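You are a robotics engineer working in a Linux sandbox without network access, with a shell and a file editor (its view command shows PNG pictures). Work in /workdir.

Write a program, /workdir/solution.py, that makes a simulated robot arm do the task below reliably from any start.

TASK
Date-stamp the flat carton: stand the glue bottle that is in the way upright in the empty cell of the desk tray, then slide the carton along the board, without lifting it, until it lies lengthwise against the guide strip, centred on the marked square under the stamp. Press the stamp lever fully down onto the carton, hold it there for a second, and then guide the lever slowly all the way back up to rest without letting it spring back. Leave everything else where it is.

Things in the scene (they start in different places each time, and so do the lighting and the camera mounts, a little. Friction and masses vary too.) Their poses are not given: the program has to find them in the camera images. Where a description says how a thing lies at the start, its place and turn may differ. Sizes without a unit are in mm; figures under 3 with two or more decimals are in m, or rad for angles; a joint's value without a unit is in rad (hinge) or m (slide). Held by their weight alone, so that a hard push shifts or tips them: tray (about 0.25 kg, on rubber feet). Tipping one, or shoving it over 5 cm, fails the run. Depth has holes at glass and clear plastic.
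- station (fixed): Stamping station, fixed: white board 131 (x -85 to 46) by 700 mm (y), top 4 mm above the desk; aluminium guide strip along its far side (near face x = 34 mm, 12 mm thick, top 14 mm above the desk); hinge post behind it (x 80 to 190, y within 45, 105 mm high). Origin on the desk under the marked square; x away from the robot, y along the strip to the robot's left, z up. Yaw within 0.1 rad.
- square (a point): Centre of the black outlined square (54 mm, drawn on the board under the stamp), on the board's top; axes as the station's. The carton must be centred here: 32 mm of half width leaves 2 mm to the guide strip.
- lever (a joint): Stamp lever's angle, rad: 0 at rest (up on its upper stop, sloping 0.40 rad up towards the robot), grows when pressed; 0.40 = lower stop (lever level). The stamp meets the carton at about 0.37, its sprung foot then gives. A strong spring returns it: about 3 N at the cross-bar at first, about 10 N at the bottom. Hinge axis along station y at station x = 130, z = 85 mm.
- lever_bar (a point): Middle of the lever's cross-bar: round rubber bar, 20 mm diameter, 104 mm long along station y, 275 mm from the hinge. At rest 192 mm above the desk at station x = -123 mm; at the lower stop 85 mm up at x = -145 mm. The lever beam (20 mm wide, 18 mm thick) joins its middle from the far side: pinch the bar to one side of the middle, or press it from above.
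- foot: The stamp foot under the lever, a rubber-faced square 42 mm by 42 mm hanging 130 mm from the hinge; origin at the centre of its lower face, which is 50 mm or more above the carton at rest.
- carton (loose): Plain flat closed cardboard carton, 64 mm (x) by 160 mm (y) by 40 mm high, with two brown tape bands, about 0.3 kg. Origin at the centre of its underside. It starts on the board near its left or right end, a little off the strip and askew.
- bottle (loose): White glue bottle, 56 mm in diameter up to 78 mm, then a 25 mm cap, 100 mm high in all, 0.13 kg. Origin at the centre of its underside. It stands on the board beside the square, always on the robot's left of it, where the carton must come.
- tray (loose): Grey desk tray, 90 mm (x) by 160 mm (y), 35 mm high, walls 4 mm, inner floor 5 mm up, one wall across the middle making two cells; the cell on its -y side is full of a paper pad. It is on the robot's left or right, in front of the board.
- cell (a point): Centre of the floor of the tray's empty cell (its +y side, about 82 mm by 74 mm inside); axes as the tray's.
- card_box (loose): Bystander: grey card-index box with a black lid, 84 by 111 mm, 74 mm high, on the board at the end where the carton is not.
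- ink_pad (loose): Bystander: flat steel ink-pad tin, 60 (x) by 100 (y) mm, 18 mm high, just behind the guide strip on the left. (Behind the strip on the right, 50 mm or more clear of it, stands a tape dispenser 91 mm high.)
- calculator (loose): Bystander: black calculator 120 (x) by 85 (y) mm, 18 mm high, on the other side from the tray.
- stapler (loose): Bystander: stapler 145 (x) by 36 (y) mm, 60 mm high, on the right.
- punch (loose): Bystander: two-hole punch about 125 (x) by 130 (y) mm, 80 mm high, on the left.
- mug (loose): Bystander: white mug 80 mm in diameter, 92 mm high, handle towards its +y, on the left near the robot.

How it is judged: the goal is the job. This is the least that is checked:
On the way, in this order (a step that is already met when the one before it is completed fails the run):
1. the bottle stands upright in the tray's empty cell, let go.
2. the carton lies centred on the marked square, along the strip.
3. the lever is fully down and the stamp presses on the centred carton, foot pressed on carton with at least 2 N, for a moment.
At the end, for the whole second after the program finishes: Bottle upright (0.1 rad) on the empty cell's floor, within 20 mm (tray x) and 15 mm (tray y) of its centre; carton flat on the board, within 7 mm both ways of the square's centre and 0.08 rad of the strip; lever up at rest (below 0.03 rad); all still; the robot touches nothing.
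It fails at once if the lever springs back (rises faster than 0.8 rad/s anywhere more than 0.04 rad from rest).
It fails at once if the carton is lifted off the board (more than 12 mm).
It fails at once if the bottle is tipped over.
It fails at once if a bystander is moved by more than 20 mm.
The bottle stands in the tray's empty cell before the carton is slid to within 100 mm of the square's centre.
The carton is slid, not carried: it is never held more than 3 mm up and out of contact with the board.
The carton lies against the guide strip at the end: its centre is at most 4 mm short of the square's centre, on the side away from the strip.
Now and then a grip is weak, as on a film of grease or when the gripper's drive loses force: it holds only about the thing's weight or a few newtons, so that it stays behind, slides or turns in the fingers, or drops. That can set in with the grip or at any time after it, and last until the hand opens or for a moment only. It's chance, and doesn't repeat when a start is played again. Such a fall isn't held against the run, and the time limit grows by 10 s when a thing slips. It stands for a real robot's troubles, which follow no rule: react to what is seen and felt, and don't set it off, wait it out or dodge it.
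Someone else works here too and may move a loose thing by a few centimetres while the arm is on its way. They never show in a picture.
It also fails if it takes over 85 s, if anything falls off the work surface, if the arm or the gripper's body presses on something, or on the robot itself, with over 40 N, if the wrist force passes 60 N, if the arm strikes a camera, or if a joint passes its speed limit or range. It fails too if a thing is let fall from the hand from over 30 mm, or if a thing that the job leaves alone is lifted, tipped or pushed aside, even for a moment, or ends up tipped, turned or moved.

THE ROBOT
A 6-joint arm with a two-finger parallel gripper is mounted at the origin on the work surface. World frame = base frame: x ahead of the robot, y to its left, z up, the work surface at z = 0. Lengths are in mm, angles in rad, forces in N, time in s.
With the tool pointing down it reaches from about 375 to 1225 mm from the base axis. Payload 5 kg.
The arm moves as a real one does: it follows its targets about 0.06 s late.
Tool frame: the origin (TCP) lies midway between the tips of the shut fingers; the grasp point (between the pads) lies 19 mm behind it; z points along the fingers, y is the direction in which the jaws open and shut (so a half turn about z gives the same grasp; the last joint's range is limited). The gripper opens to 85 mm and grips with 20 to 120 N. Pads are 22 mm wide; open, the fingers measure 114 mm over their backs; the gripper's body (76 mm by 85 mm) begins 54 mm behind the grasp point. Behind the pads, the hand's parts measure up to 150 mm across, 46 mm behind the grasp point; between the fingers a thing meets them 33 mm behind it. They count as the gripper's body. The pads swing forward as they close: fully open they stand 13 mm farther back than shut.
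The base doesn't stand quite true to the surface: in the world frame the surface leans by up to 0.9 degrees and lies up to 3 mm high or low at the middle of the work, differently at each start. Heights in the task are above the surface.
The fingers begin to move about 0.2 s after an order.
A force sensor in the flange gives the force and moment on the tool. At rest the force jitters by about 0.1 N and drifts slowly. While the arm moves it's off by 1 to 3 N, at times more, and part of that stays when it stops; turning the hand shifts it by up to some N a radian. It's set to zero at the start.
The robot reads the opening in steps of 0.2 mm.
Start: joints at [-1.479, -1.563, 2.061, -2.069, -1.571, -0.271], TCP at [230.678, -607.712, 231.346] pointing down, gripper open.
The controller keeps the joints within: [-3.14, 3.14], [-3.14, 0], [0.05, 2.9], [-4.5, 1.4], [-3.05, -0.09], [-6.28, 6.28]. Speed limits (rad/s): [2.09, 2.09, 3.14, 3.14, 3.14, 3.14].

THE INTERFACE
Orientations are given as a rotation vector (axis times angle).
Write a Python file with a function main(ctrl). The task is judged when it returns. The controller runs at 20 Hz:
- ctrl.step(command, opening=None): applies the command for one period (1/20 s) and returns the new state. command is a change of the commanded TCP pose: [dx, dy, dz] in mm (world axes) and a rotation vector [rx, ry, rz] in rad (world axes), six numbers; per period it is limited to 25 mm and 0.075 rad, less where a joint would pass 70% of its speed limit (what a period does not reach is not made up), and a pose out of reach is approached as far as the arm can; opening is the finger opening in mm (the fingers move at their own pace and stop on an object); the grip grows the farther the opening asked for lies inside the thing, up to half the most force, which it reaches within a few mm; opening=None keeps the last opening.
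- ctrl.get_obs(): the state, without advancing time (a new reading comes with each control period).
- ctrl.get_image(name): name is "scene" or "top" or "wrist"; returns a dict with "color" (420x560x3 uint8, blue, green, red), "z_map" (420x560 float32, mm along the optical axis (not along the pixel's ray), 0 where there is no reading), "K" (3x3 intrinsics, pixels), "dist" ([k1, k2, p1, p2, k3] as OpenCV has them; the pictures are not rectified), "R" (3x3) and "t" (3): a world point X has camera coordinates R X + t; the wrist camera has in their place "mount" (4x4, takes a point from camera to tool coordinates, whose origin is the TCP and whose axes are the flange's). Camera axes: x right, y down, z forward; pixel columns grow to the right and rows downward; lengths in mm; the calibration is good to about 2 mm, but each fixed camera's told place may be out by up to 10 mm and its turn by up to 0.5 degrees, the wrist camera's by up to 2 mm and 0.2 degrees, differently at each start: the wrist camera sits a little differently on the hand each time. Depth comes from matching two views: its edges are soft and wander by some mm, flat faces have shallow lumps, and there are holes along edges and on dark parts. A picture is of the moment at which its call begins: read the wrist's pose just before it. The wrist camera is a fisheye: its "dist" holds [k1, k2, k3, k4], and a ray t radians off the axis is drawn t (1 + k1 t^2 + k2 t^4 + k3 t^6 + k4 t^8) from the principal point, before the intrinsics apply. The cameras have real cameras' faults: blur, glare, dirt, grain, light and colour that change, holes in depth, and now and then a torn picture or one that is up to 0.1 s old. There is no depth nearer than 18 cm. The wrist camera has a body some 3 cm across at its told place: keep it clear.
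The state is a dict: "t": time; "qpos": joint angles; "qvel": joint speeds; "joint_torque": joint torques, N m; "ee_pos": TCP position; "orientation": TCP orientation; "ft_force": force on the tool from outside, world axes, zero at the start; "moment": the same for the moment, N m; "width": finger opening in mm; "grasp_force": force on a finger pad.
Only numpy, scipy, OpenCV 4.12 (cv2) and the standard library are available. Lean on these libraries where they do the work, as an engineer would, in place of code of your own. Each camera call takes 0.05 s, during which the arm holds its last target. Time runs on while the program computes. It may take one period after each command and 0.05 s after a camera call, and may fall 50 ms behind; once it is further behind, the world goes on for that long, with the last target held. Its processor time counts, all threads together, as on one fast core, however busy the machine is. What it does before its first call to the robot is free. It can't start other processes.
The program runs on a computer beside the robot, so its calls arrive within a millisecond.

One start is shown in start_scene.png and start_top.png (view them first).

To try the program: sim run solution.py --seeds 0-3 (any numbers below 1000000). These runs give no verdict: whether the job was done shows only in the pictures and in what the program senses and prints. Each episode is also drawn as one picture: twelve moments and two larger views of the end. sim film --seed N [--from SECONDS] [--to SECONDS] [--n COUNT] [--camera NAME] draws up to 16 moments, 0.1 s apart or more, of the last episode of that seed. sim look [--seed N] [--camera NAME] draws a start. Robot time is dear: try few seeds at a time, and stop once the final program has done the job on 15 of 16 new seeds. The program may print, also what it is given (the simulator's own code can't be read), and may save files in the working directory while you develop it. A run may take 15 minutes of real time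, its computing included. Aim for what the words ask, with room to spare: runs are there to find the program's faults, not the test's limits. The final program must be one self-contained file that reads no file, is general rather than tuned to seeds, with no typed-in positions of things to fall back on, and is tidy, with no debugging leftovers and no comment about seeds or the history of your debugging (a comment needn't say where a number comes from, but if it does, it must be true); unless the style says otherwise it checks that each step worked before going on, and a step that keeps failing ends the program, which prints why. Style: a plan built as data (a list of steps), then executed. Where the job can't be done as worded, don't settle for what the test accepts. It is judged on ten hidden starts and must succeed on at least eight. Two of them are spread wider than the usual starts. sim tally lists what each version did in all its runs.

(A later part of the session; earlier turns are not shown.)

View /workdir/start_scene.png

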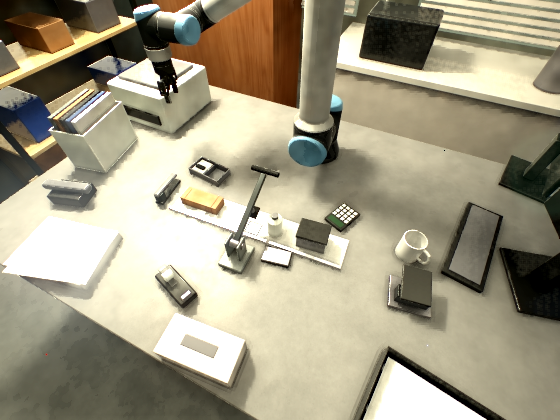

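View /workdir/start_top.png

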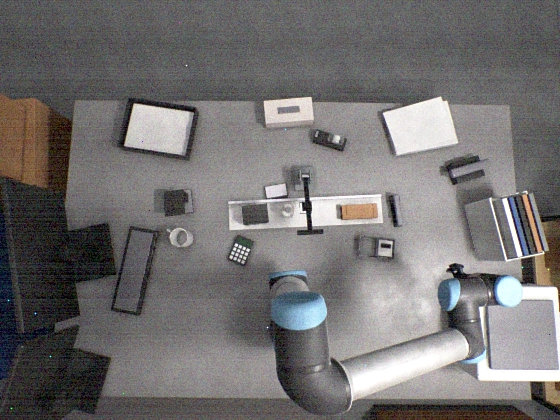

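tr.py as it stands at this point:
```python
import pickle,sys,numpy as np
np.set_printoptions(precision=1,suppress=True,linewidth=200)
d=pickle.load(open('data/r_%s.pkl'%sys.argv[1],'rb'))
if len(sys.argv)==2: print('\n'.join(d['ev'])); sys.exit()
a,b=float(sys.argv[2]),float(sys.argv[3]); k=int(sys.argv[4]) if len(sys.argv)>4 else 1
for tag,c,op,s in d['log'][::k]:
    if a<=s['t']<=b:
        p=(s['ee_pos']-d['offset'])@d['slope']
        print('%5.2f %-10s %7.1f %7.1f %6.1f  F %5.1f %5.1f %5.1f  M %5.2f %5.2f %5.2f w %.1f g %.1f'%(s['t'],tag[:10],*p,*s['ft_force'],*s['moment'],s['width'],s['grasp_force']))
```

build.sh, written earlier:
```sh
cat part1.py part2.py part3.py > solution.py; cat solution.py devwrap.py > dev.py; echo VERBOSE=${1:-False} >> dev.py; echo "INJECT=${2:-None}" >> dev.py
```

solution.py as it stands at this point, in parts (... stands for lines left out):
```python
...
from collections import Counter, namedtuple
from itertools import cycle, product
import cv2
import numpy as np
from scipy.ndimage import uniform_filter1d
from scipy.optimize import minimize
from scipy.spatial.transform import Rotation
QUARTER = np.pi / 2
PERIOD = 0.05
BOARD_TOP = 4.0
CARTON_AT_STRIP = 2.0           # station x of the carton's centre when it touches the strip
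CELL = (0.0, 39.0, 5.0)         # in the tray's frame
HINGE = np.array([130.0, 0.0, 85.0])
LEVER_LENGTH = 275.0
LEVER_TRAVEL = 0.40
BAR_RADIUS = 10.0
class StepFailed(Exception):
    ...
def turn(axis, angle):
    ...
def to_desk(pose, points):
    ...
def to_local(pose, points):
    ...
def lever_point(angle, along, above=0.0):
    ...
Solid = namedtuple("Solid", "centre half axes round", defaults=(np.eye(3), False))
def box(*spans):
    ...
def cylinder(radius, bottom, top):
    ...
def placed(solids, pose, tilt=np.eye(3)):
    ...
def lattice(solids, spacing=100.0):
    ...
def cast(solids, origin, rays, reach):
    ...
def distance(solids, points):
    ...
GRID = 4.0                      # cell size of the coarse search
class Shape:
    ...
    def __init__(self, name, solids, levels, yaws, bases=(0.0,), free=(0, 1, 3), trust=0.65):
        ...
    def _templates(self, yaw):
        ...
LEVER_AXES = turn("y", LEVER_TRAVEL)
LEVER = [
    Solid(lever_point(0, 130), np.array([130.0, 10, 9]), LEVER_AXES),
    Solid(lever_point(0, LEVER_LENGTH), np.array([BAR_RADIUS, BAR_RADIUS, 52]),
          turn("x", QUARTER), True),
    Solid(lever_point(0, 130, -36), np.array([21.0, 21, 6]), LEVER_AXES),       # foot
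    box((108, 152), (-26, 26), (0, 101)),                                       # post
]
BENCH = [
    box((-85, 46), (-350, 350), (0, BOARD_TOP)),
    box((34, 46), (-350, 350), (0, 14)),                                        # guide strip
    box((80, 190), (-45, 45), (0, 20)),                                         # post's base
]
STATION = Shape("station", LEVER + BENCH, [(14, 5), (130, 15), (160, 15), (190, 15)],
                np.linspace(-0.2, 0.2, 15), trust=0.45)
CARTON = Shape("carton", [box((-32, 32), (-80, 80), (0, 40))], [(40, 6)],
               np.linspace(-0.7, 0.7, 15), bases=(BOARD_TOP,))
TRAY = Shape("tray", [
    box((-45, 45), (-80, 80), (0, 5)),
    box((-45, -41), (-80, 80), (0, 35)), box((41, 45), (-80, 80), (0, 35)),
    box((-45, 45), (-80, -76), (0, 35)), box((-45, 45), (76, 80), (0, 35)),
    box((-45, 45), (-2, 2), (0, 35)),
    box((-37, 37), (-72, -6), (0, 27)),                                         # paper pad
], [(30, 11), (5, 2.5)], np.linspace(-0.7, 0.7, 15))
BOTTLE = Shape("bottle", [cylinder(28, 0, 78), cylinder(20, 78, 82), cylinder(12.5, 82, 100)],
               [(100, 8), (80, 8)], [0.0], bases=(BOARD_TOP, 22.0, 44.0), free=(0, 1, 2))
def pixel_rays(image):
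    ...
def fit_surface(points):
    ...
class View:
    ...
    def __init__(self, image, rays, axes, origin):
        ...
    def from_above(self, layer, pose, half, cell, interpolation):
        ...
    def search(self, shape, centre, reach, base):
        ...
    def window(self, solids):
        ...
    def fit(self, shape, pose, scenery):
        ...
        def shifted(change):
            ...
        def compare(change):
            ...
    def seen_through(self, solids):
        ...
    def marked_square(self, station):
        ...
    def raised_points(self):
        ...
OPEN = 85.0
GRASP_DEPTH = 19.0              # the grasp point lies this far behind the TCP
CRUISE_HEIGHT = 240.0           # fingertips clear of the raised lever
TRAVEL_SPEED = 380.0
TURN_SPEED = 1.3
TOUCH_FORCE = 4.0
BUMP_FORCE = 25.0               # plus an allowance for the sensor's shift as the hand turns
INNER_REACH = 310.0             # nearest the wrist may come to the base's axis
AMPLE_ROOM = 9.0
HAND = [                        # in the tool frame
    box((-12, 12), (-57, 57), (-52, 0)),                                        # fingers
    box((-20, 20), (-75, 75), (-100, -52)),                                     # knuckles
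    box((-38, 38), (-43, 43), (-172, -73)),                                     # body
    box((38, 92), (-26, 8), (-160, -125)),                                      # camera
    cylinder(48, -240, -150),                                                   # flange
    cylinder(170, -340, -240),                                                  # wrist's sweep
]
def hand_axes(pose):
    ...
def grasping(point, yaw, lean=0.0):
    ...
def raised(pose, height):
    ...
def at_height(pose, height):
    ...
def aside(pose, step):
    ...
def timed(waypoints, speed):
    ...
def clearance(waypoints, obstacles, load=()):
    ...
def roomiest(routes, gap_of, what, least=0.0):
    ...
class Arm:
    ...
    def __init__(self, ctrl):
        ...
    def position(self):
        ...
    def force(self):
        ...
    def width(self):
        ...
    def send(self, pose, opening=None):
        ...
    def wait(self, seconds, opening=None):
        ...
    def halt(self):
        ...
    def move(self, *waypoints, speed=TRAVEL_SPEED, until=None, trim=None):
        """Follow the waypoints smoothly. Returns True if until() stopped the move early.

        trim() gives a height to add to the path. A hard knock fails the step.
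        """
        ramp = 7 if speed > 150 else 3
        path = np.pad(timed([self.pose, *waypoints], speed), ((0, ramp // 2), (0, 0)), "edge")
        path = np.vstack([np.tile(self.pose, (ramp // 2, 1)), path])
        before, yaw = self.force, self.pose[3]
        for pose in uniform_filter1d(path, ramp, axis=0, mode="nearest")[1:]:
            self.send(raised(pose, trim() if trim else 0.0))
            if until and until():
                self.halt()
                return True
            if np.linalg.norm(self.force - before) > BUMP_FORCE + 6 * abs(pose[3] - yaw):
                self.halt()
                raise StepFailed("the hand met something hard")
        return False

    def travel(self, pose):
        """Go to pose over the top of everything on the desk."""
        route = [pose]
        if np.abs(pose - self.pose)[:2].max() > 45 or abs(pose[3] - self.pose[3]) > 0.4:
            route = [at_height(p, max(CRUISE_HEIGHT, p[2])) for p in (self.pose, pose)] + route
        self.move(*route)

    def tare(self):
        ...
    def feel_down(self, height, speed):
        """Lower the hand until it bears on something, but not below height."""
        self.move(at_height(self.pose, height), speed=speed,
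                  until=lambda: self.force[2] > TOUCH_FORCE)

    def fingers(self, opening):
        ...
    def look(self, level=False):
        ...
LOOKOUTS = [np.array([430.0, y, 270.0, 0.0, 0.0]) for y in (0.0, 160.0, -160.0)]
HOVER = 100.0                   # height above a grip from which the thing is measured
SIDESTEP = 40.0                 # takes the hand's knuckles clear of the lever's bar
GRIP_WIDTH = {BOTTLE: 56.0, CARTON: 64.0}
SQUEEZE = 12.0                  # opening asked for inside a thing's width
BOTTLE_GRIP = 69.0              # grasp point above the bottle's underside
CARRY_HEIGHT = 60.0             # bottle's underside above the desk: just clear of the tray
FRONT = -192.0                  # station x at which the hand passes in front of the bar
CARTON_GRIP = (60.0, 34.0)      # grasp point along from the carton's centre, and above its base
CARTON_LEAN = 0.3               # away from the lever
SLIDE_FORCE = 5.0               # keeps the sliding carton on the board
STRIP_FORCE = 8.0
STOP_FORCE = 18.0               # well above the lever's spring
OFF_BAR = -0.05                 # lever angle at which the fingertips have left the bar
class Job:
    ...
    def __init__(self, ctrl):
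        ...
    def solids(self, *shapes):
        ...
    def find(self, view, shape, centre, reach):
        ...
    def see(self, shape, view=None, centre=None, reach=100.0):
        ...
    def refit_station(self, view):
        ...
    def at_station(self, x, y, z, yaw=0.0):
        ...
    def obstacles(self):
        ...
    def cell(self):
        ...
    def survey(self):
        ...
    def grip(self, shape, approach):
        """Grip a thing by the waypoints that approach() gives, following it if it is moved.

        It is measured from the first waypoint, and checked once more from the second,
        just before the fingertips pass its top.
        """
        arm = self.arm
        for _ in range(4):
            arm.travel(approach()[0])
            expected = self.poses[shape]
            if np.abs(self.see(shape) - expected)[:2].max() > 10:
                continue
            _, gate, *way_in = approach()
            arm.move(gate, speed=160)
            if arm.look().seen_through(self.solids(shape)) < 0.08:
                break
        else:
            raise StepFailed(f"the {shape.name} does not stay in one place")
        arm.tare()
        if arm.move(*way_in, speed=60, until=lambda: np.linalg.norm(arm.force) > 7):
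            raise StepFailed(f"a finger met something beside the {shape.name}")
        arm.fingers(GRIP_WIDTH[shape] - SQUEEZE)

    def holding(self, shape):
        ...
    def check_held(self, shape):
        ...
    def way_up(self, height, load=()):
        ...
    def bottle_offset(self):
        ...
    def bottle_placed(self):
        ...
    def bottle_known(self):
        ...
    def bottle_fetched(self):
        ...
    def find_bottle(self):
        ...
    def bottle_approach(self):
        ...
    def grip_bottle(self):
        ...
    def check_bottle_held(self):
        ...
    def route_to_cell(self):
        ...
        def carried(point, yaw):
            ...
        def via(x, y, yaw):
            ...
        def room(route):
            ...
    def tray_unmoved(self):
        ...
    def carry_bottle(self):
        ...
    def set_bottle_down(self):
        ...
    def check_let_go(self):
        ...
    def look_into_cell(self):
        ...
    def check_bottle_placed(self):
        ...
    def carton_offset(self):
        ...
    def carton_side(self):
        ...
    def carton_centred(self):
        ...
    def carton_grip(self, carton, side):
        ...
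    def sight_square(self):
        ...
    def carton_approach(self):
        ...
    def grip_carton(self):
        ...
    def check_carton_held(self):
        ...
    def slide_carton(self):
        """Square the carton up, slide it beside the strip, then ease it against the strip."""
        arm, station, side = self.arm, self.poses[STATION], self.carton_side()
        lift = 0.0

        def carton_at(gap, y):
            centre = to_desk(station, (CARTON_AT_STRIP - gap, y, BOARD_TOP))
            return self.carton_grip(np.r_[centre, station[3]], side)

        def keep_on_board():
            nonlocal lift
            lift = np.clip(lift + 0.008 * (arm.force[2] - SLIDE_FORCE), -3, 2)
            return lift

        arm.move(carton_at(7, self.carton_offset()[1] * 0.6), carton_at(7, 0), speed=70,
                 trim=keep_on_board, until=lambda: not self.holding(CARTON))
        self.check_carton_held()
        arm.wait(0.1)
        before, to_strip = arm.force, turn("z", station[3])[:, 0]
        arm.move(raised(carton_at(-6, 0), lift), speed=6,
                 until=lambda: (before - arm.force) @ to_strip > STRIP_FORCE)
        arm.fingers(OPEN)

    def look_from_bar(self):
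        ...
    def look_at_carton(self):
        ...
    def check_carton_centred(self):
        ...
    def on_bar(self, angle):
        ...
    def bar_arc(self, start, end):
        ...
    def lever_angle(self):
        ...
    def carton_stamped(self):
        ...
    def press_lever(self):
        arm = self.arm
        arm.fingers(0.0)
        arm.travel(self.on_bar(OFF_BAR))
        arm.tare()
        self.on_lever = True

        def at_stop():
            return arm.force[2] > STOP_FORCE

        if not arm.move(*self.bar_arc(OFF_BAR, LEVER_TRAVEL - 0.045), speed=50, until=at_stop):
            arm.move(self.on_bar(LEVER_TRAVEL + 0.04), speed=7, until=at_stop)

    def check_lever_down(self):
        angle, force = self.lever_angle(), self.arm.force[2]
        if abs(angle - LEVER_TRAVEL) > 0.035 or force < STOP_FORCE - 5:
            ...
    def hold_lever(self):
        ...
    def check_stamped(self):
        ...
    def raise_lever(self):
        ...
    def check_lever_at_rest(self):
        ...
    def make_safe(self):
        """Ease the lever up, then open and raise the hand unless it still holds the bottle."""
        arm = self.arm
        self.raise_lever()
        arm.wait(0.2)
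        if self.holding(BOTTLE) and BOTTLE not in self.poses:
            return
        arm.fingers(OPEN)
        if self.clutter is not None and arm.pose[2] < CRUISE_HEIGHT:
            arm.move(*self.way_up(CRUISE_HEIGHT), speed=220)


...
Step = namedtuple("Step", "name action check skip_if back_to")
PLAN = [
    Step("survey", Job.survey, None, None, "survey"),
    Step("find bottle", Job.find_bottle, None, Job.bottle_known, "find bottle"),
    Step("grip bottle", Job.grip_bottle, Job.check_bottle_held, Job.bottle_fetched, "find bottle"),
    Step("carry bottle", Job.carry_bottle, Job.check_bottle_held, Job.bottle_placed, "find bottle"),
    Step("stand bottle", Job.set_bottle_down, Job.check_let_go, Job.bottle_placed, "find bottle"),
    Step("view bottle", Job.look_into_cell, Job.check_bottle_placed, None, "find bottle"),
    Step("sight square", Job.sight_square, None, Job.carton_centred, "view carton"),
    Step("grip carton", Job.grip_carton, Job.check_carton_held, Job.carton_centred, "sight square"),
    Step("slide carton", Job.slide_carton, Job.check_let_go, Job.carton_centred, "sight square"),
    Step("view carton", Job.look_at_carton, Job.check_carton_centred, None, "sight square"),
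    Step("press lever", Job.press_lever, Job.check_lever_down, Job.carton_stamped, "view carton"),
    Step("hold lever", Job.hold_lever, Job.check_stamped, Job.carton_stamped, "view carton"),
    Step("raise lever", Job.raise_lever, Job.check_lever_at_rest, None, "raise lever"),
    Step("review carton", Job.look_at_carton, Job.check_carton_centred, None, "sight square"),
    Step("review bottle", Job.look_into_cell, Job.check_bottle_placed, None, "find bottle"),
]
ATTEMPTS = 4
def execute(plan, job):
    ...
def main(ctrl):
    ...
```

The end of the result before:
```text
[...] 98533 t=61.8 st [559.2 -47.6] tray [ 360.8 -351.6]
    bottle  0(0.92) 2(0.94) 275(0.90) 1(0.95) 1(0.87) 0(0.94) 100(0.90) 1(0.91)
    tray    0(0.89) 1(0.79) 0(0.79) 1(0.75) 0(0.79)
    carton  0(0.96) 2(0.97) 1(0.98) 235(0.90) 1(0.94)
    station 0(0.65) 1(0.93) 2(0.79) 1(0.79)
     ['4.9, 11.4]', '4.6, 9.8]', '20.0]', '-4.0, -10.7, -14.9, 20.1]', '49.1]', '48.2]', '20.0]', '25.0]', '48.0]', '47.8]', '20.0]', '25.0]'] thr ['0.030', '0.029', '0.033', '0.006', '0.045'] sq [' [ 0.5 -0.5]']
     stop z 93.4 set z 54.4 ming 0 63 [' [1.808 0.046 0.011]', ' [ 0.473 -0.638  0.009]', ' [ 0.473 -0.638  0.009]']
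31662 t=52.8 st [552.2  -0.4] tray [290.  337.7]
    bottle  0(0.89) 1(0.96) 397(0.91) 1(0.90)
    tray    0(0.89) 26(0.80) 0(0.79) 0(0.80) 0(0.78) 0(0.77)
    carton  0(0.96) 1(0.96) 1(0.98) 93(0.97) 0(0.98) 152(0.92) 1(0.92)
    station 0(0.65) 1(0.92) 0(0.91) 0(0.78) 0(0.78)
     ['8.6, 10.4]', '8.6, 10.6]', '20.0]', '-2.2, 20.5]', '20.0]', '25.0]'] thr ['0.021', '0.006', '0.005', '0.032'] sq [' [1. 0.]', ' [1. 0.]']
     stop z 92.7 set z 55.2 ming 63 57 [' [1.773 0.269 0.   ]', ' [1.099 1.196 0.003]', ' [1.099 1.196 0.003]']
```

```bash
cd /workdir; python3 tr.py 98533 18.6 19.9; python3 tr.py 31662 24.3 25.4
```

```text
18.63 grip_bottl   364.6  -211.3   51.4  F  -5.6  -1.7  -0.5  M -0.04  0.15  0.06 w 85.0 g 0.0
18.68 grip_bottl   364.6  -211.3   50.4  F  -6.0  -1.5  -0.4  M -0.06  0.15  0.07 w 85.0 g 0.0
18.73 grip_bottl   364.6  -211.3   50.1  F  -5.9  -1.7   0.3  M -0.05  0.16  0.07 w 85.0 g 0.0
18.78 grip_bottl   364.6  -211.4   50.1  F  -6.0  -1.8   0.3  M -0.04  0.14  0.08 w 85.0 g 0.0
18.83 grip_bottl   364.7  -211.4   50.2  F  -5.5  -1.8   0.5  M -0.05  0.16  0.08 w 85.0 g 0.0
18.88 grip_bottl   364.7  -211.4   50.2  F  -5.7  -1.6   0.4  M -0.06  0.14  0.07 w 79.4 g 0.0
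18.93 grip_bottl   364.7  -211.4   50.2  F  -5.8  -1.6   0.4  M -0.07  0.16  0.09 w 72.7 g 0.0
18.98 grip_bottl   364.7  -211.4   50.2  F  -5.7  -1.9   0.3  M -0.03  0.15  0.06 w 65.9 g 0.0
19.03 grip_bottl   364.7  -211.4   50.2  F  -5.8  -1.9   0.2  M -0.07  0.15  0.09 w 58.5 g 0.0
19.08 grip_bottl   365.0  -211.9   50.7  F  -6.4  -0.7  14.7  M  0.52  0.63  0.08 w 54.2 g 60.1
19.13 grip_bottl   365.1  -212.0   50.7  F  -6.4  -1.1  11.2  M  0.20  0.53  0.06 w 54.2 g 61.1
19.18 grip_bottl   365.1  -212.0   50.7  F  -6.4  -1.2  11.1  M  0.21  0.54  0.09 w 54.2 g 61.1
19.23 grip_bottl   365.1  -212.0   50.7  F  -6.6  -1.2  11.0  M  0.21  0.52  0.08 w 54.2 g 61.1
19.28 carry_bott   364.9  -211.8   50.8  F  -5.7  -2.3  -2.1  M -0.14  0.09  0.07 w 54.0 g 60.6
19.33 carry_bott   364.6  -211.4   52.0  F  -5.5  -2.2  -2.1  M -0.09  0.17  0.07 w 54.7 g 33.3
19.38 carry_bott   364.5  -211.2   54.9  F  -5.9  -2.4  -2.7  M -0.03  0.15  0.09 w 55.3 g 7.2
19.43 carry_bott   364.5  -211.2   59.5  F  -6.0  -2.5  -2.1  M -0.07  0.15  0.08 w 55.3 g 2.8
19.48 carry_bott   364.5  -211.2   65.7  F  -6.8  -2.1  -2.3  M -0.06  0.19  0.07 w 55.3 g 1.9
19.53 carry_bott   364.5  -211.3   73.2  F  -6.3  -0.8  -1.7  M -0.04  0.14  0.09 w 54.4 g 0.0
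19.58 carry_bott   364.6  -211.7   81.7  F  -4.6  -1.9   0.3  M -0.01  0.15  0.08 w 46.8 g 0.0
19.63 carry_bott   365.2  -212.8   87.4  F  -5.6  -2.9   8.1  M -0.23  0.08  0.07 w 44.1 g 0.0
19.68 make_safe    365.3  -212.7   84.4  F  -5.6  -1.4  -1.8  M -0.04  0.15  0.08 w 43.9 g 0.0
19.73 make_safe    364.7  -211.8   82.3  F  -5.4  -1.3  -1.0  M  0.02  0.17  0.08 w 43.9 g 0.0
19.78 make_safe    364.6  -211.6   81.7  F  -5.8  -1.8  -0.3  M -0.05  0.16  0.08 w 43.9 g 0.0
19.83 make_safe    364.6  -211.6   81.7  F  -5.7  -1.5   0.1  M -0.05  0.13  0.09 w 43.9 g 0.0
19.88 make_safe    364.6  -211.7   81.7  F  -5.7  -1.4  -0.0  M -0.08  0.15  0.10 w 43.9 g 0.0
24.33 slide_cart   541.7  -237.9   20.3  F  -0.1  -2.7   4.7  M -0.79  0.37  0.06 w 62.5 g 63.7
24.38 slide_cart   542.7  -234.6   20.3  F  -0.4  -2.8   5.8  M -0.78  0.36  0.08 w 62.5 g 63.7
24.43 slide_cart   543.6  -231.3   20.3  F  -1.2  -4.3   6.2  M -0.79  0.39  0.08 w 62.5 g 63.7
24.48 slide_cart   544.5  -227.9   20.3  F  -1.0  -3.6   6.0  M -0.78  0.36  0.08 w 62.5 g 63.7
24.53 slide_cart   545.4  -224.6   20.3  F  -0.5  -3.5   5.9  M -0.80  0.36  0.07 w 62.5 g 63.7
24.58 slide_cart   546.4  -221.2   20.3  F  -0.2  -3.4   6.3  M -0.77  0.34  0.07 w 62.5 g 63.7
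24.63 slide_cart   547.3  -217.9   20.3  F  -0.3  -3.6   5.5  M -0.79  0.34  0.06 w 62.5 g 63.7
24.68 slide_cart   548.2  -214.5   20.3  F   0.4  -4.4   6.1  M -0.80  0.34  0.06 w 62.5 g 63.7
24.73 slide_cart   549.2  -211.2   20.3  F  -0.2  -4.1   5.4  M -0.80  0.32  0.05 w 62.5 g 63.7
24.78 slide_cart   549.9  -207.6   20.2  F   0.2  -0.8   0.3  M -0.63  0.02  0.01 w 67.3 g 0.0
24.83 slide_cart   550.7  -204.1   20.1  F   0.5  -0.7  -0.6  M -0.64 -0.01 -0.02 w 68.0 g 0.0
24.88 slide_cart   551.3  -200.7   20.0  F   0.3  -1.0   0.6  M -0.64 -0.00 -0.02 w 68.0 g 0.0
24.93 slide_cart   551.6  -197.3   20.0  F   0.5  -1.5   0.2  M -0.76  0.12  0.03 w 68.0 g 0.3
24.98 slide_cart   551.6  -193.9   19.9  F  -0.5   0.1  -0.6  M -0.73  0.15  0.04 w 68.0 g 0.3
25.03 slide_cart   551.6  -190.5   19.9  F  -7.6  -9.4  36.4  M -0.03  2.28  0.88 w 62.8 g 56.8
25.08 slide_cart   551.9  -188.7   20.3  F   1.1  -0.3   9.9  M -0.03 -0.11 -0.09 w 62.5 g 65.1
25.13 make_safe    551.9  -189.7   20.3  F   0.3   1.9   7.9  M  0.74  0.25 -0.01 w 62.5 g 64.7
25.18 make_safe    551.9  -190.4   20.3  F   0.5   2.3   9.1  M  0.94  0.20 -0.01 w 62.5 g 64.7
25.23 make_safe    551.9  -190.6   20.2  F   1.4  -0.0   1.5  M -0.38 -0.45 -0.07 w 62.5 g 65.5
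25.28 make_safe    551.8  -190.6   20.1  F   0.7  -0.1  -2.3  M -0.72  0.01 -0.01 w 63.0 g 44.7
25.33 make_safe    551.6  -190.5   19.9  F   0.5  -0.6   0.0  M -0.57 -0.01  0.00 w 63.4 g 28.2
25.38 make_safe    551.6  -190.5   19.9  F   0.8  -0.5  -0.4  M -0.60 -0.03 -0.03 w 63.4 g 26.7
```

```bash
cd /workdir; python3 - <<'E'
s=open('part2.py').read()
s=s.replace('''            if until and until():
                self.halt()
                return True
''','''            if until and until():
                return True
''')
s=s.replace('''    def travel(self, pose):''','''    def probe(self, *waypoints, speed, until):
        """Move until a contact is felt, and press no harder. True if one was."""
        felt = self.move(*waypoints, speed=speed, until=until)
        if felt:
            self.halt()
        return felt

    def travel(self, pose):''')
s=s.replace('''        self.move(at_height(self.pose, height), speed=speed,
                  until=''','''        self.probe(at_height(self.pose, height), speed=speed,
                   until=''')
open('part2.py','w').write(s)
s=open('part3.py').read()
s=s.replace("if arm.move(*way_in","if arm.probe(*way_in").replace('''        arm.move(raised(carton_at(-6, 0), lift), speed=6,
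                 until''','''        arm.probe(raised(carton_at(-6, 0), lift), speed=6,
                  until''').replace("if not arm.move(*self.bar_arc","if not arm.probe(*self.bar_arc").replace("arm.move(self.on_bar(LEVER_TRAVEL + 0.04)","arm.probe(self.on_bar(LEVER_TRAVEL + 0.04)")
s=s.replace("        arm.wait(0.2)\n        if self.holding(BOTTLE) and","        if self.holding(BOTTLE) and")
open('part3.py','w').write(s)
E
sh build.sh; sed -n 1,520p solution.py
```

```text
"""Date-stamp a carton: clear the glue bottle, slide the carton under the stamp, work the lever.

Things are found by fitting solid models to the wrist camera's depth pictures, and contacts
by the force sensor. The job is the list of steps in PLAN, at the end of the file.

Lengths are in mm, angles in rad, forces in N. All poses are in the desk frame: the world
frame levelled to the measured work surface. A thing's pose is (x, y, z, yaw). The hand's is
(x, y, z, yaw, lean), where yaw points to the camera's side of the hand and lean tips the
wrist over to that side.
"""
from collections import Counter, namedtuple
from itertools import cycle, product

import cv2
import numpy as np
from scipy.ndimage import uniform_filter1d
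from scipy.optimize import minimize
from scipy.spatial.transform import Rotation

QUARTER = np.pi / 2
PERIOD = 0.05

BOARD_TOP = 4.0
CARTON_AT_STRIP = 2.0           # station x of the carton's centre when it touches the strip
CELL = (0.0, 39.0, 5.0)         # in the tray's frame
HINGE = np.array([130.0, 0.0, 85.0])
LEVER_LENGTH = 275.0
LEVER_TRAVEL = 0.40
BAR_RADIUS = 10.0


class StepFailed(Exception):
    """A step did not do what it should; the message says why."""


# ---------------------------------------------------------------- geometry and models

def turn(axis, angle):
    return Rotation.from_euler(axis, angle).as_matrix()


def to_desk(pose, points):
    """Points given in a thing's frame, in the desk frame."""
    return np.asarray(points, float) @ turn("z", pose[3]).T + pose[:3]


def to_local(pose, points):
    """Points given in the desk frame, in a thing's frame."""
    return (np.asarray(points, float) - pose[:3]) @ turn("z", pose[3])


def lever_point(angle, along, above=0.0):
    """Station coordinates of a point fixed to the lever."""
    return HINGE + turn("y", LEVER_TRAVEL - angle) @ (-along, 0.0, above)


# A box, or a cylinder about its own z axis if it is round.
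Solid = namedtuple("Solid", "centre half axes round", defaults=(np.eye(3), False))


def box(*spans):
    spans = np.array(spans, float)
    return Solid(spans.mean(1), np.ptp(spans, axis=1) / 2)


def cylinder(radius, bottom, top):
    return box((-radius, radius), (-radius, radius), (bottom, top))._replace(round=True)


def placed(solids, pose, tilt=np.eye(3)):
    axes = turn("z", pose[3]) @ tilt
    return [s._replace(centre=axes @ s.centre + pose[:3], axes=axes @ s.axes) for s in solids]


def lattice(solids, spacing=100.0):
    """A lattice of points through each solid's bounding box, corners included."""
    points = []
    for solid in solids:
        ticks = [np.linspace(-h, h, int(2 * h / spacing) + 2) for h in solid.half]
        points.append(np.array(list(product(*ticks))) @ solid.axes.T + solid.centre)
    return np.vstack(points)


def cast(solids, origin, rays, reach):
    """Shorten reach to the first hit of each ray. origin is 3 x 1 or 3 x N, rays 3 x N."""
    for solid in solids:
        start = (solid.axes.T @ (origin - solid.centre[:, None])).astype(np.float32)
        step = solid.axes.T.astype(np.float32) @ rays + np.float32(1e-9)
        middle, extent = -start / step, np.float32(solid.half)[:, None] / np.abs(step)
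        if solid.round:
            pace = step[0] ** 2 + step[1] ** 2
            middle[:2] = -(start[0] * step[0] + start[1] * step[1]) / pace
            miss = (start[0] * step[1] - start[1] * step[0]) ** 2 / pace
            chord = (np.float32(solid.half[0]) ** 2 - miss) / pace
            extent[:2] = np.sign(chord) * np.sqrt(np.abs(chord))
        enter, leave = (middle - extent).max(0), (middle + extent).min(0)
        reach = np.where((enter < leave) & (enter > 0), np.minimum(enter, reach), reach)
    return reach


def distance(solids, points):
    """Distance from each point to the nearest solid, negative inside one."""
    nearest = np.full(points.shape[:-1], np.inf)
    for solid in solids:
        local = (points - solid.centre) @ solid.axes
        if solid.round:
            local[..., 0], local[..., 1] = np.hypot(local[..., 0], local[..., 1]), 0.0
        beyond = np.abs(local) - solid.half
        gap = np.linalg.norm(np.maximum(beyond, 0), axis=-1) + np.minimum(beyond.max(-1), 0)
        nearest = np.minimum(nearest, gap)
    return nearest


GRID = 4.0                      # cell size of the coarse search


class Shape:
    """A thing's solids, with templates of its level faces for the coarse search.

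    levels holds (height, tolerance) pairs, yaws the turns to try, bases the heights it may
    stand at, free the indices of the pose that the fine fit may change, and trust the
    agreement that a fit must reach.
    """

    def __init__(self, name, solids, levels, yaws, bases=(0.0,), free=(0, 1, 3), trust=0.65):
        self.name, self.solids, self.levels, self.trust = name, solids, levels, trust
        self.bases, self.free = bases, list(free)
        self.templates = {yaw: self._templates(yaw) for yaw in yaws}

    def _templates(self, yaw):
        """For each level: positive where the thing has a face there, negative around it."""
        solids = placed(self.solids, np.array([0, 0, 0, yaw]))
        half = np.ceil(np.abs(lattice(solids)).max(0) / GRID).astype(int) + 4
        y, x = np.mgrid[-half[1]:half[1] + 1, -half[0]:half[0] + 1] * GRID
        above = 300.0
        origin = np.stack([x.ravel(), y.ravel(), np.full(x.size, above)])
        down = np.tile(np.float32([[0], [0], [-1]]), x.size)
        top = above - cast(solids, origin, down, above).reshape(x.shape)
        templates = []
        for height, tolerance in self.levels:
            face = np.abs(top - height) < tolerance
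            around = cv2.dilate(np.uint8(face), np.ones((9, 9))) & (top < height - tolerance)
            weights = face / face.sum() - around / around.sum()
            templates.append(np.float32(weights / (2 * len(self.levels))))
        return templates


LEVER_AXES = turn("y", LEVER_TRAVEL)
LEVER = [
    Solid(lever_point(0, 130), np.array([130.0, 10, 9]), LEVER_AXES),
    Solid(lever_point(0, LEVER_LENGTH), np.array([BAR_RADIUS, BAR_RADIUS, 52]),
          turn("x", QUARTER), True),
    Solid(lever_point(0, 130, -36), np.array([21.0, 21, 6]), LEVER_AXES),       # foot
    box((108, 152), (-26, 26), (0, 101)),                                       # post
]
BENCH = [
    box((-85, 46), (-350, 350), (0, BOARD_TOP)),
    box((34, 46), (-350, 350), (0, 14)),                                        # guide strip
    box((80, 190), (-45, 45), (0, 20)),                                         # post's base
]
STATION = Shape("station", LEVER + BENCH, [(14, 5), (130, 15), (160, 15), (190, 15)],
                np.linspace(-0.2, 0.2, 15), trust=0.45)
CARTON = Shape("carton", [box((-32, 32), (-80, 80), (0, 40))], [(40, 6)],
               np.linspace(-0.7, 0.7, 15), bases=(BOARD_TOP,))
TRAY = Shape("tray", [
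    box((-45, 45), (-80, 80), (0, 5)),
    box((-45, -41), (-80, 80), (0, 35)), box((41, 45), (-80, 80), (0, 35)),
    box((-45, 45), (-80, -76), (0, 35)), box((-45, 45), (76, 80), (0, 35)),
    box((-45, 45), (-2, 2), (0, 35)),
    box((-37, 37), (-72, -6), (0, 27)),                                         # paper pad
], [(30, 11), (5, 2.5)], np.linspace(-0.7, 0.7, 15))
BOTTLE = Shape("bottle", [cylinder(28, 0, 78), cylinder(20, 78, 82), cylinder(12.5, 82, 100)],
               [(100, 8), (80, 8)], [0.0], bases=(BOARD_TOP, 22.0, 44.0), free=(0, 1, 2))


# ---------------------------------------------------------------- seeing

def pixel_rays(image):
    """Each pixel's ray in camera coordinates, scaled to z = 1; zero near the lens's rim."""
    rows, columns = image["z_map"].shape
    pixels = np.mgrid[:columns, :rows].T.reshape(-1, 1, 2).astype(np.float32)
    flat = cv2.fisheye.undistortPoints(pixels, image["K"], image["dist"])
    rays = cv2.convertPointsToHomogeneous(flat).reshape(rows, columns, 3)
    rays[np.linalg.norm(rays, axis=2) > 4] = 0
    return rays


def fit_surface(points):
    """The work surface among the points: a turn taking z to its normal, and its height at 0."""
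    terms = np.c_[points[:, :2], np.ones(len(points))]
    plane = np.zeros(3)
    for band in (20, 10, 5, 3, 2, 1.5, 1.5):
        near = np.abs(points[:, 2] - terms @ plane) < band
        if near.sum() < 200:
            raise StepFailed("the work surface is not in the picture")
        plane = np.linalg.lstsq(terms[near], points[near, 2], rcond=None)[0]
    return Rotation.from_rotvec([plane[1], -plane[0], 0]).as_matrix(), plane[2]


class View:
    """One wrist picture, levelled so that the surface it shows lies at z = 0.

    axes and origin are the camera's levelled pose; slope and offset undo the levelling.
    """

    def __init__(self, image, rays, axes, origin):
        self.image = image
        self.depth = np.where(rays[..., 2] > 0, image["z_map"], 0)
        sample = (rays * self.depth[..., None])[::4, ::4][self.depth[::4, ::4] > 0] @ axes.T
        sample = sample[np.hypot(sample[:, 0], sample[:, 1]) < 500]
        self.slope, level = fit_surface(sample + (0, 0, origin[2]))
        self.axes = self.slope.T @ axes
        self.origin = origin - (0, 0, level)
        self.offset = origin - self.slope @ self.origin
        self.rays = cv2.transform(rays, self.axes)
        self.points = self.rays * self.depth[..., None] + np.float32(self.origin)
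        self.points[self.depth <= 0] = np.nan
        self.heights = np.ascontiguousarray(self.points[..., 2])

    def from_above(self, layer, pose, half, cell, interpolation):
        """A layer of the picture, redrawn on a level grid about pose (columns along its x)."""
        corner = to_desk(pose, (-half[0] * cell, -half[1] * cell, 0))
        grid = np.c_[turn("z", pose[3])[:, :2] * cell, corner - self.origin]
        maps = cv2.fisheye.initUndistortRectifyMap(
            self.image["K"], self.image["dist"], np.linalg.inv(self.axes.T @ grid), np.eye(3),
            (2 * half[0] + 1, 2 * half[1] + 1), cv2.CV_32FC1)
        return cv2.remap(layer, *maps, interpolation, borderValue=np.nan)

    def search(self, shape, centre, reach, base):
        """The few poses within reach of centre at which the shape's level faces match best."""
        cells = int(reach / GRID)
        pad = np.max([t[0].shape[::-1] for t in shape.templates.values()], axis=0) // 2
        evidence = []
        for height, tolerance in shape.levels:
            level = np.array([centre[0], centre[1], base + height, 0])
            seen = self.from_above(self.heights, level, pad + cells, GRID, cv2.INTER_NEAREST)
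            seen -= level[2]
            evidence.append(np.float32(np.abs(seen) < tolerance) - (seen < -tolerance))
        scores = []
        for templates in shape.templates.values():
            left, top = pad - np.array(templates[0].shape[::-1]) // 2
            score = sum(cv2.matchTemplate(layer, template, cv2.TM_CCORR)
                        for layer, template in zip(evidence, templates))
            scores.append(score[top:, left:][:2 * cells + 1, :2 * cells + 1])
        best, yaws = np.max(scores, axis=0), list(shape.templates)
        for _ in range(3):
            at = cv2.minMaxLoc(best)[3]
            yaw = yaws[np.argmax([score[at[::-1]] for score in scores])]
            yield np.r_[centre[:2] + (np.array(at) - cells) * GRID, base, yaw]
            cv2.circle(best, at, 8, -1.0, cv2.FILLED)

    def window(self, solids):
        """The part of the picture around some solids: its heights, rays (3 x N) and stride."""
        corners = (lattice(solids) - self.origin) @ self.axes
        pixels = cv2.fisheye.distortPoints(
            (corners[:, :2] / np.maximum(corners[:, 2:], 1))[None],
            self.image["K"], self.image["dist"])[0]
        low, high = np.maximum([pixels.min(0) - 8, pixels.max(0) + 8], 0).astype(int)
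        stride = int(np.sqrt(np.prod(high - low) / 15000)) + 1
        part = np.s_[low[1]:high[1]:stride, low[0]:high[0]:stride]
        return self.heights[part], np.ascontiguousarray(self.rays[part].reshape(-1, 3).T), stride

    def fit(self, shape, pose, scenery):
        """Refine a pose until the shape's drawn depth matches the picture.

        Returns the pose and the share of the shape's pixels that agree with it.
        """
        seen, rays, stride = self.window(placed(shape.solids, pose))
        valid = np.isfinite(seen)
        if valid.sum() < 100:
            return pose, 0.0
        origin, height = self.origin[:, None], np.float32(self.origin[2])
        behind = cast(scenery, origin, rays, height / np.maximum(-rays[2], 1e-3))
        unit = np.array([1, 1, 1, 2 / np.ptp(lattice(shape.solids), axis=0).max()])

        def shifted(change):
            moved = pose.copy()
            moved[shape.free] += change * unit[shape.free]
            return moved

        def compare(change):
            reach = cast(placed(shape.solids, shifted(change)), origin, rays, behind)
            drawn = (height + reach * rays[2]).reshape(seen.shape)
            error = cv2.GaussianBlur(drawn, (0, 0), 0.9 / stride) - seen
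            return error[valid], (reach < behind)[valid.ravel()]

        change = minimize(
            lambda change: np.log1p((compare(change)[0] / 5) ** 2).sum(), np.zeros(3),
            method="Nelder-Mead", options=dict(
                initial_simplex=np.vstack([np.zeros(3), 4 * np.eye(3)]) - 1,
                xatol=0.15, fatol=np.inf, maxfev=120)).x
        error, own = compare(change)
        return shifted(change), np.sum(np.abs(error[own]) < 6) / max(own.sum(), 150)

    def seen_through(self, solids):
        """Share of the solids' outline in which the camera sees well past them."""
        seen, rays, _ = self.window(solids)
        reach = cast(solids, self.origin[:, None], rays, np.inf)
        own = np.isfinite(reach)
        past = self.origin[2] + reach[own] * rays[2, own] - seen.ravel()[own] > 15
        return past.sum() / max(own.sum(), 1)

    def marked_square(self, station):
        """Station (x, y) at which the square's black outline shows, or None if it does not."""
        grey = np.float32(cv2.cvtColor(self.image["color"], cv2.COLOR_BGR2GRAY))
        lines = cv2.morphologyEx(grey, cv2.MORPH_BLACKHAT, np.ones((5, 5)))
        cell, half, slack = 0.5, 62, 20
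        patch = self.from_above(lines, station + (0, 0, BOARD_TOP, 0), [half + slack] * 2, cell,
                                cv2.INTER_LINEAR)
        ring = np.abs(np.mgrid[-half:half + 1, -half:half + 1]).max(0) * cell
        outline = np.float32(np.exp(-0.5 * ((ring - 25.5) / 2) ** 2))
        _, peak, _, at = cv2.minMaxLoc(cv2.matchTemplate(patch, outline, cv2.TM_CCOEFF_NORMED))
        return (np.array(at) - slack) * cell if peak > 0.45 else None

    def raised_points(self):
        """Thinned-out points of whatever stands on the desk, without the smear behind edges."""
        spread = cv2.morphologyEx(self.depth, cv2.MORPH_GRADIENT, np.ones((3, 3)))
        points = self.points[(self.heights > 12) & (spread < 0.08 * self.depth)]
        radius = np.hypot(points[:, 0], points[:, 1])
        points = points[(radius > 260) & (radius < 950)]        # not the robot, nor the room
        return np.unique(np.round(points / 6), axis=0) * 6.0


# ---------------------------------------------------------------- moving

OPEN = 85.0
GRASP_DEPTH = 19.0              # the grasp point lies this far behind the TCP
CRUISE_HEIGHT = 240.0           # fingertips clear of the raised lever
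TRAVEL_SPEED = 380.0
TURN_SPEED = 1.3
TOUCH_FORCE = 4.0
BUMP_FORCE = 25.0               # plus an allowance for the sensor's shift as the hand turns
INNER_REACH = 310.0             # nearest the wrist may come to the base's axis
AMPLE_ROOM = 9.0
HAND = [                        # in the tool frame
    box((-12, 12), (-57, 57), (-52, 0)),                                        # fingers
    box((-20, 20), (-75, 75), (-100, -52)),                                     # knuckles
    box((-38, 38), (-43, 43), (-172, -73)),                                     # body
    box((38, 92), (-26, 8), (-160, -125)),                                      # camera
    cylinder(48, -240, -150),                                                   # flange
    cylinder(170, -340, -240),                                                  # wrist's sweep
]


def hand_axes(pose):
    return turn("ZYX", (pose[3], pose[4], np.pi))


def grasping(point, yaw, lean=0.0):
    """The hand pose that has its grasp point at point."""
    pose = np.r_[point, yaw, lean]
    pose[:3] += GRASP_DEPTH * hand_axes(pose)[:, 2]
    return pose


def raised(pose, height):
    return pose + (0, 0, height, 0, 0)


def at_height(pose, height):
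    return raised(pose, height - pose[2])


def aside(pose, step):
    """The hand pose moved level towards its camera's side, along the gap between the fingers."""
    return pose + (step * np.cos(pose[3]), step * np.sin(pose[3]), 0, 0, 0)


def timed(waypoints, speed):
    """One pose per control period along straight lines through the waypoints."""
    waypoints = np.array(waypoints)
    legs = np.diff(waypoints, axis=0)
    times = np.r_[0, np.cumsum(np.maximum(np.linalg.norm(legs[:, :3], axis=1) / speed,
                                          np.linalg.norm(legs[:, 3:], axis=1) / TURN_SPEED))]
    ticks = np.linspace(0, times[-1], int(times[-1] / PERIOD) + 2)
    return np.column_stack([np.interp(ticks, times, column) for column in waypoints.T])


def clearance(waypoints, obstacles, load=()):
    """Least gap between the obstacle points and the hand with its load, along a route."""
    least = 50.0
    for pose in timed(waypoints, 300.0):
        axes = hand_axes(pose)
        wrist = pose[:3] - 290 * axes[:, 2]
        if np.hypot(*wrist[:2]) < INNER_REACH:
            return -np.inf
        near = obstacles[np.abs(obstacles[:, :2] - pose[:2]).max(1) < 150 + 300 * abs(pose[4])]
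        least = distance(HAND + list(load), (near - pose[:3]) @ axes).min(initial=least)
        if least < 0:
            break
    return least


def roomiest(routes, gap_of, what, least=0.0):
    """The first of the routes that has ample room, or else the one that has most."""
    tried = []
    for route in routes:
        tried.append((gap_of(route), route))
        if tried[-1][0] >= AMPLE_ROOM:
            return route
    gap, route = max(tried, key=lambda entry: entry[0])
    if gap < least:
        raise StepFailed(f"there is no room to {what}")
    return route


class Arm:
    """Moves the hand in the desk frame and reads its sensors."""

    def __init__(self, ctrl):
        self.ctrl = ctrl
        self.state = ctrl.get_obs()
        self.slope, self.offset = np.eye(3), np.zeros(3)    # the desk frame in the world
        self.zero = np.zeros(3)
        self.rays = None
        self.sent = self.state["ee_pos"], Rotation.from_rotvec(self.state["orientation"])
        axes = self.sent[1].as_matrix()
        self.pose = np.r_[self.position, np.arctan2(axes[1, 0], axes[0, 0]), 0.0]

    @property
    def position(self):
        return (self.state["ee_pos"] - self.offset) @ self.slope

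    @property
    def force(self):
        return (self.state["ft_force"] - self.zero) @ self.slope

    @property
    def width(self):
        return self.state["width"]

    def send(self, pose, opening=None):
        position = self.slope @ pose[:3] + self.offset
        rotation = Rotation.from_matrix(self.slope @ hand_axes(pose))
        change = np.r_[position - self.sent[0], (rotation * self.sent[1].inv()).as_rotvec()]
        self.state = self.ctrl.step(change, opening)
        self.pose, self.sent = np.array(pose), (position, rotation)

    def wait(self, seconds, opening=None):
        for _ in range(round(seconds / PERIOD)):
            self.send(self.pose, opening)

    def halt(self):
        """Stay where the hand is now, giving up the lead that its target has."""
        self.send(np.r_[self.position, self.pose[3:]])

    def move(self, *waypoints, speed=TRAVEL_SPEED, until=None, trim=None):
        """Follow the waypoints smoothly. Returns True if until() stopped the move early.

        trim() gives a height to add to the path. A hard knock fails the step.
        """
        ramp = 7 if speed > 150 else 3
        path = np.pad(timed([self.pose, *waypoints], speed), ((0, ramp // 2), (0, 0)), "edge")
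        path = np.vstack([np.tile(self.pose, (ramp // 2, 1)), path])
        before, yaw = self.force, self.pose[3]
        for pose in uniform_filter1d(path, ramp, axis=0, mode="nearest")[1:]:
            self.send(raised(pose, trim() if trim else 0.0))
            if until and until():
                return True
            if np.linalg.norm(self.force - before) > BUMP_FORCE + 6 * abs(pose[3] - yaw):
                self.halt()
                raise StepFailed("the hand met something hard")
        return False

    def probe(self, *waypoints, speed, until):
        """Move until a contact is felt, and press no harder. True if one was."""
        felt = self.move(*waypoints, speed=speed, until=until)
        if felt:
            self.halt()
        return felt

    def travel(self, pose):
        """Go to pose over the top of everything on the desk."""
        route = [pose]
        if np.abs(pose - self.pose)[:2].max() > 45 or abs(pose[3] - self.pose[3]) > 0.4:
            route = [at_height(p, max(CRUISE_HEIGHT, p[2])) for p in (self.pose, pose)] + route
        self.move(*route)

    def tare(self):
        readings = []
        for _ in range(3):
            self.wait(PERIOD)
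            readings.append(self.state["ft_force"])
        self.zero = np.mean(readings, axis=0)

    def feel_down(self, height, speed):
        """Lower the hand until it bears on something, but not below height."""
        self.probe(at_height(self.pose, height), speed=speed,
                   until=lambda: self.force[2] > TOUCH_FORCE)

    def fingers(self, opening):
        """Order an opening and wait for the fingers to stop."""
        self.wait(0.3, opening)
        for _ in range(20):
            before = self.width
            self.wait(0.1)
            if abs(self.width - before) < 0.3:
                break

    def look(self, level=False):
        """Take a wrist picture at rest. With level, the desk frame is set from it."""
        self.wait(0.25)
        rotation = Rotation.from_rotvec(self.state["orientation"])
        self.sent = self.state["ee_pos"], rotation      # makes up any motion that was cut short
        image = self.ctrl.get_image("wrist")
        if self.rays is None:
            self.rays = pixel_rays(image)
        camera = self.slope.T @ rotation.as_matrix() @ image["mount"][:3]
        view = View(image, self.rays, camera[:, :3], camera[:, 3] + self.position)
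        if level:
            self.offset = self.offset + self.slope @ view.offset
            self.slope = self.slope @ view.slope
            self.pose[:3] = self.position
        return view


# ---------------------------------------------------------------- the job

# Hand poses from which the wrist camera sees the whole desk, tried in turn.
LOOKOUTS = [np.array([430.0, y, 270.0, 0.0, 0.0]) for y in (0.0, 160.0, -160.0)]
```

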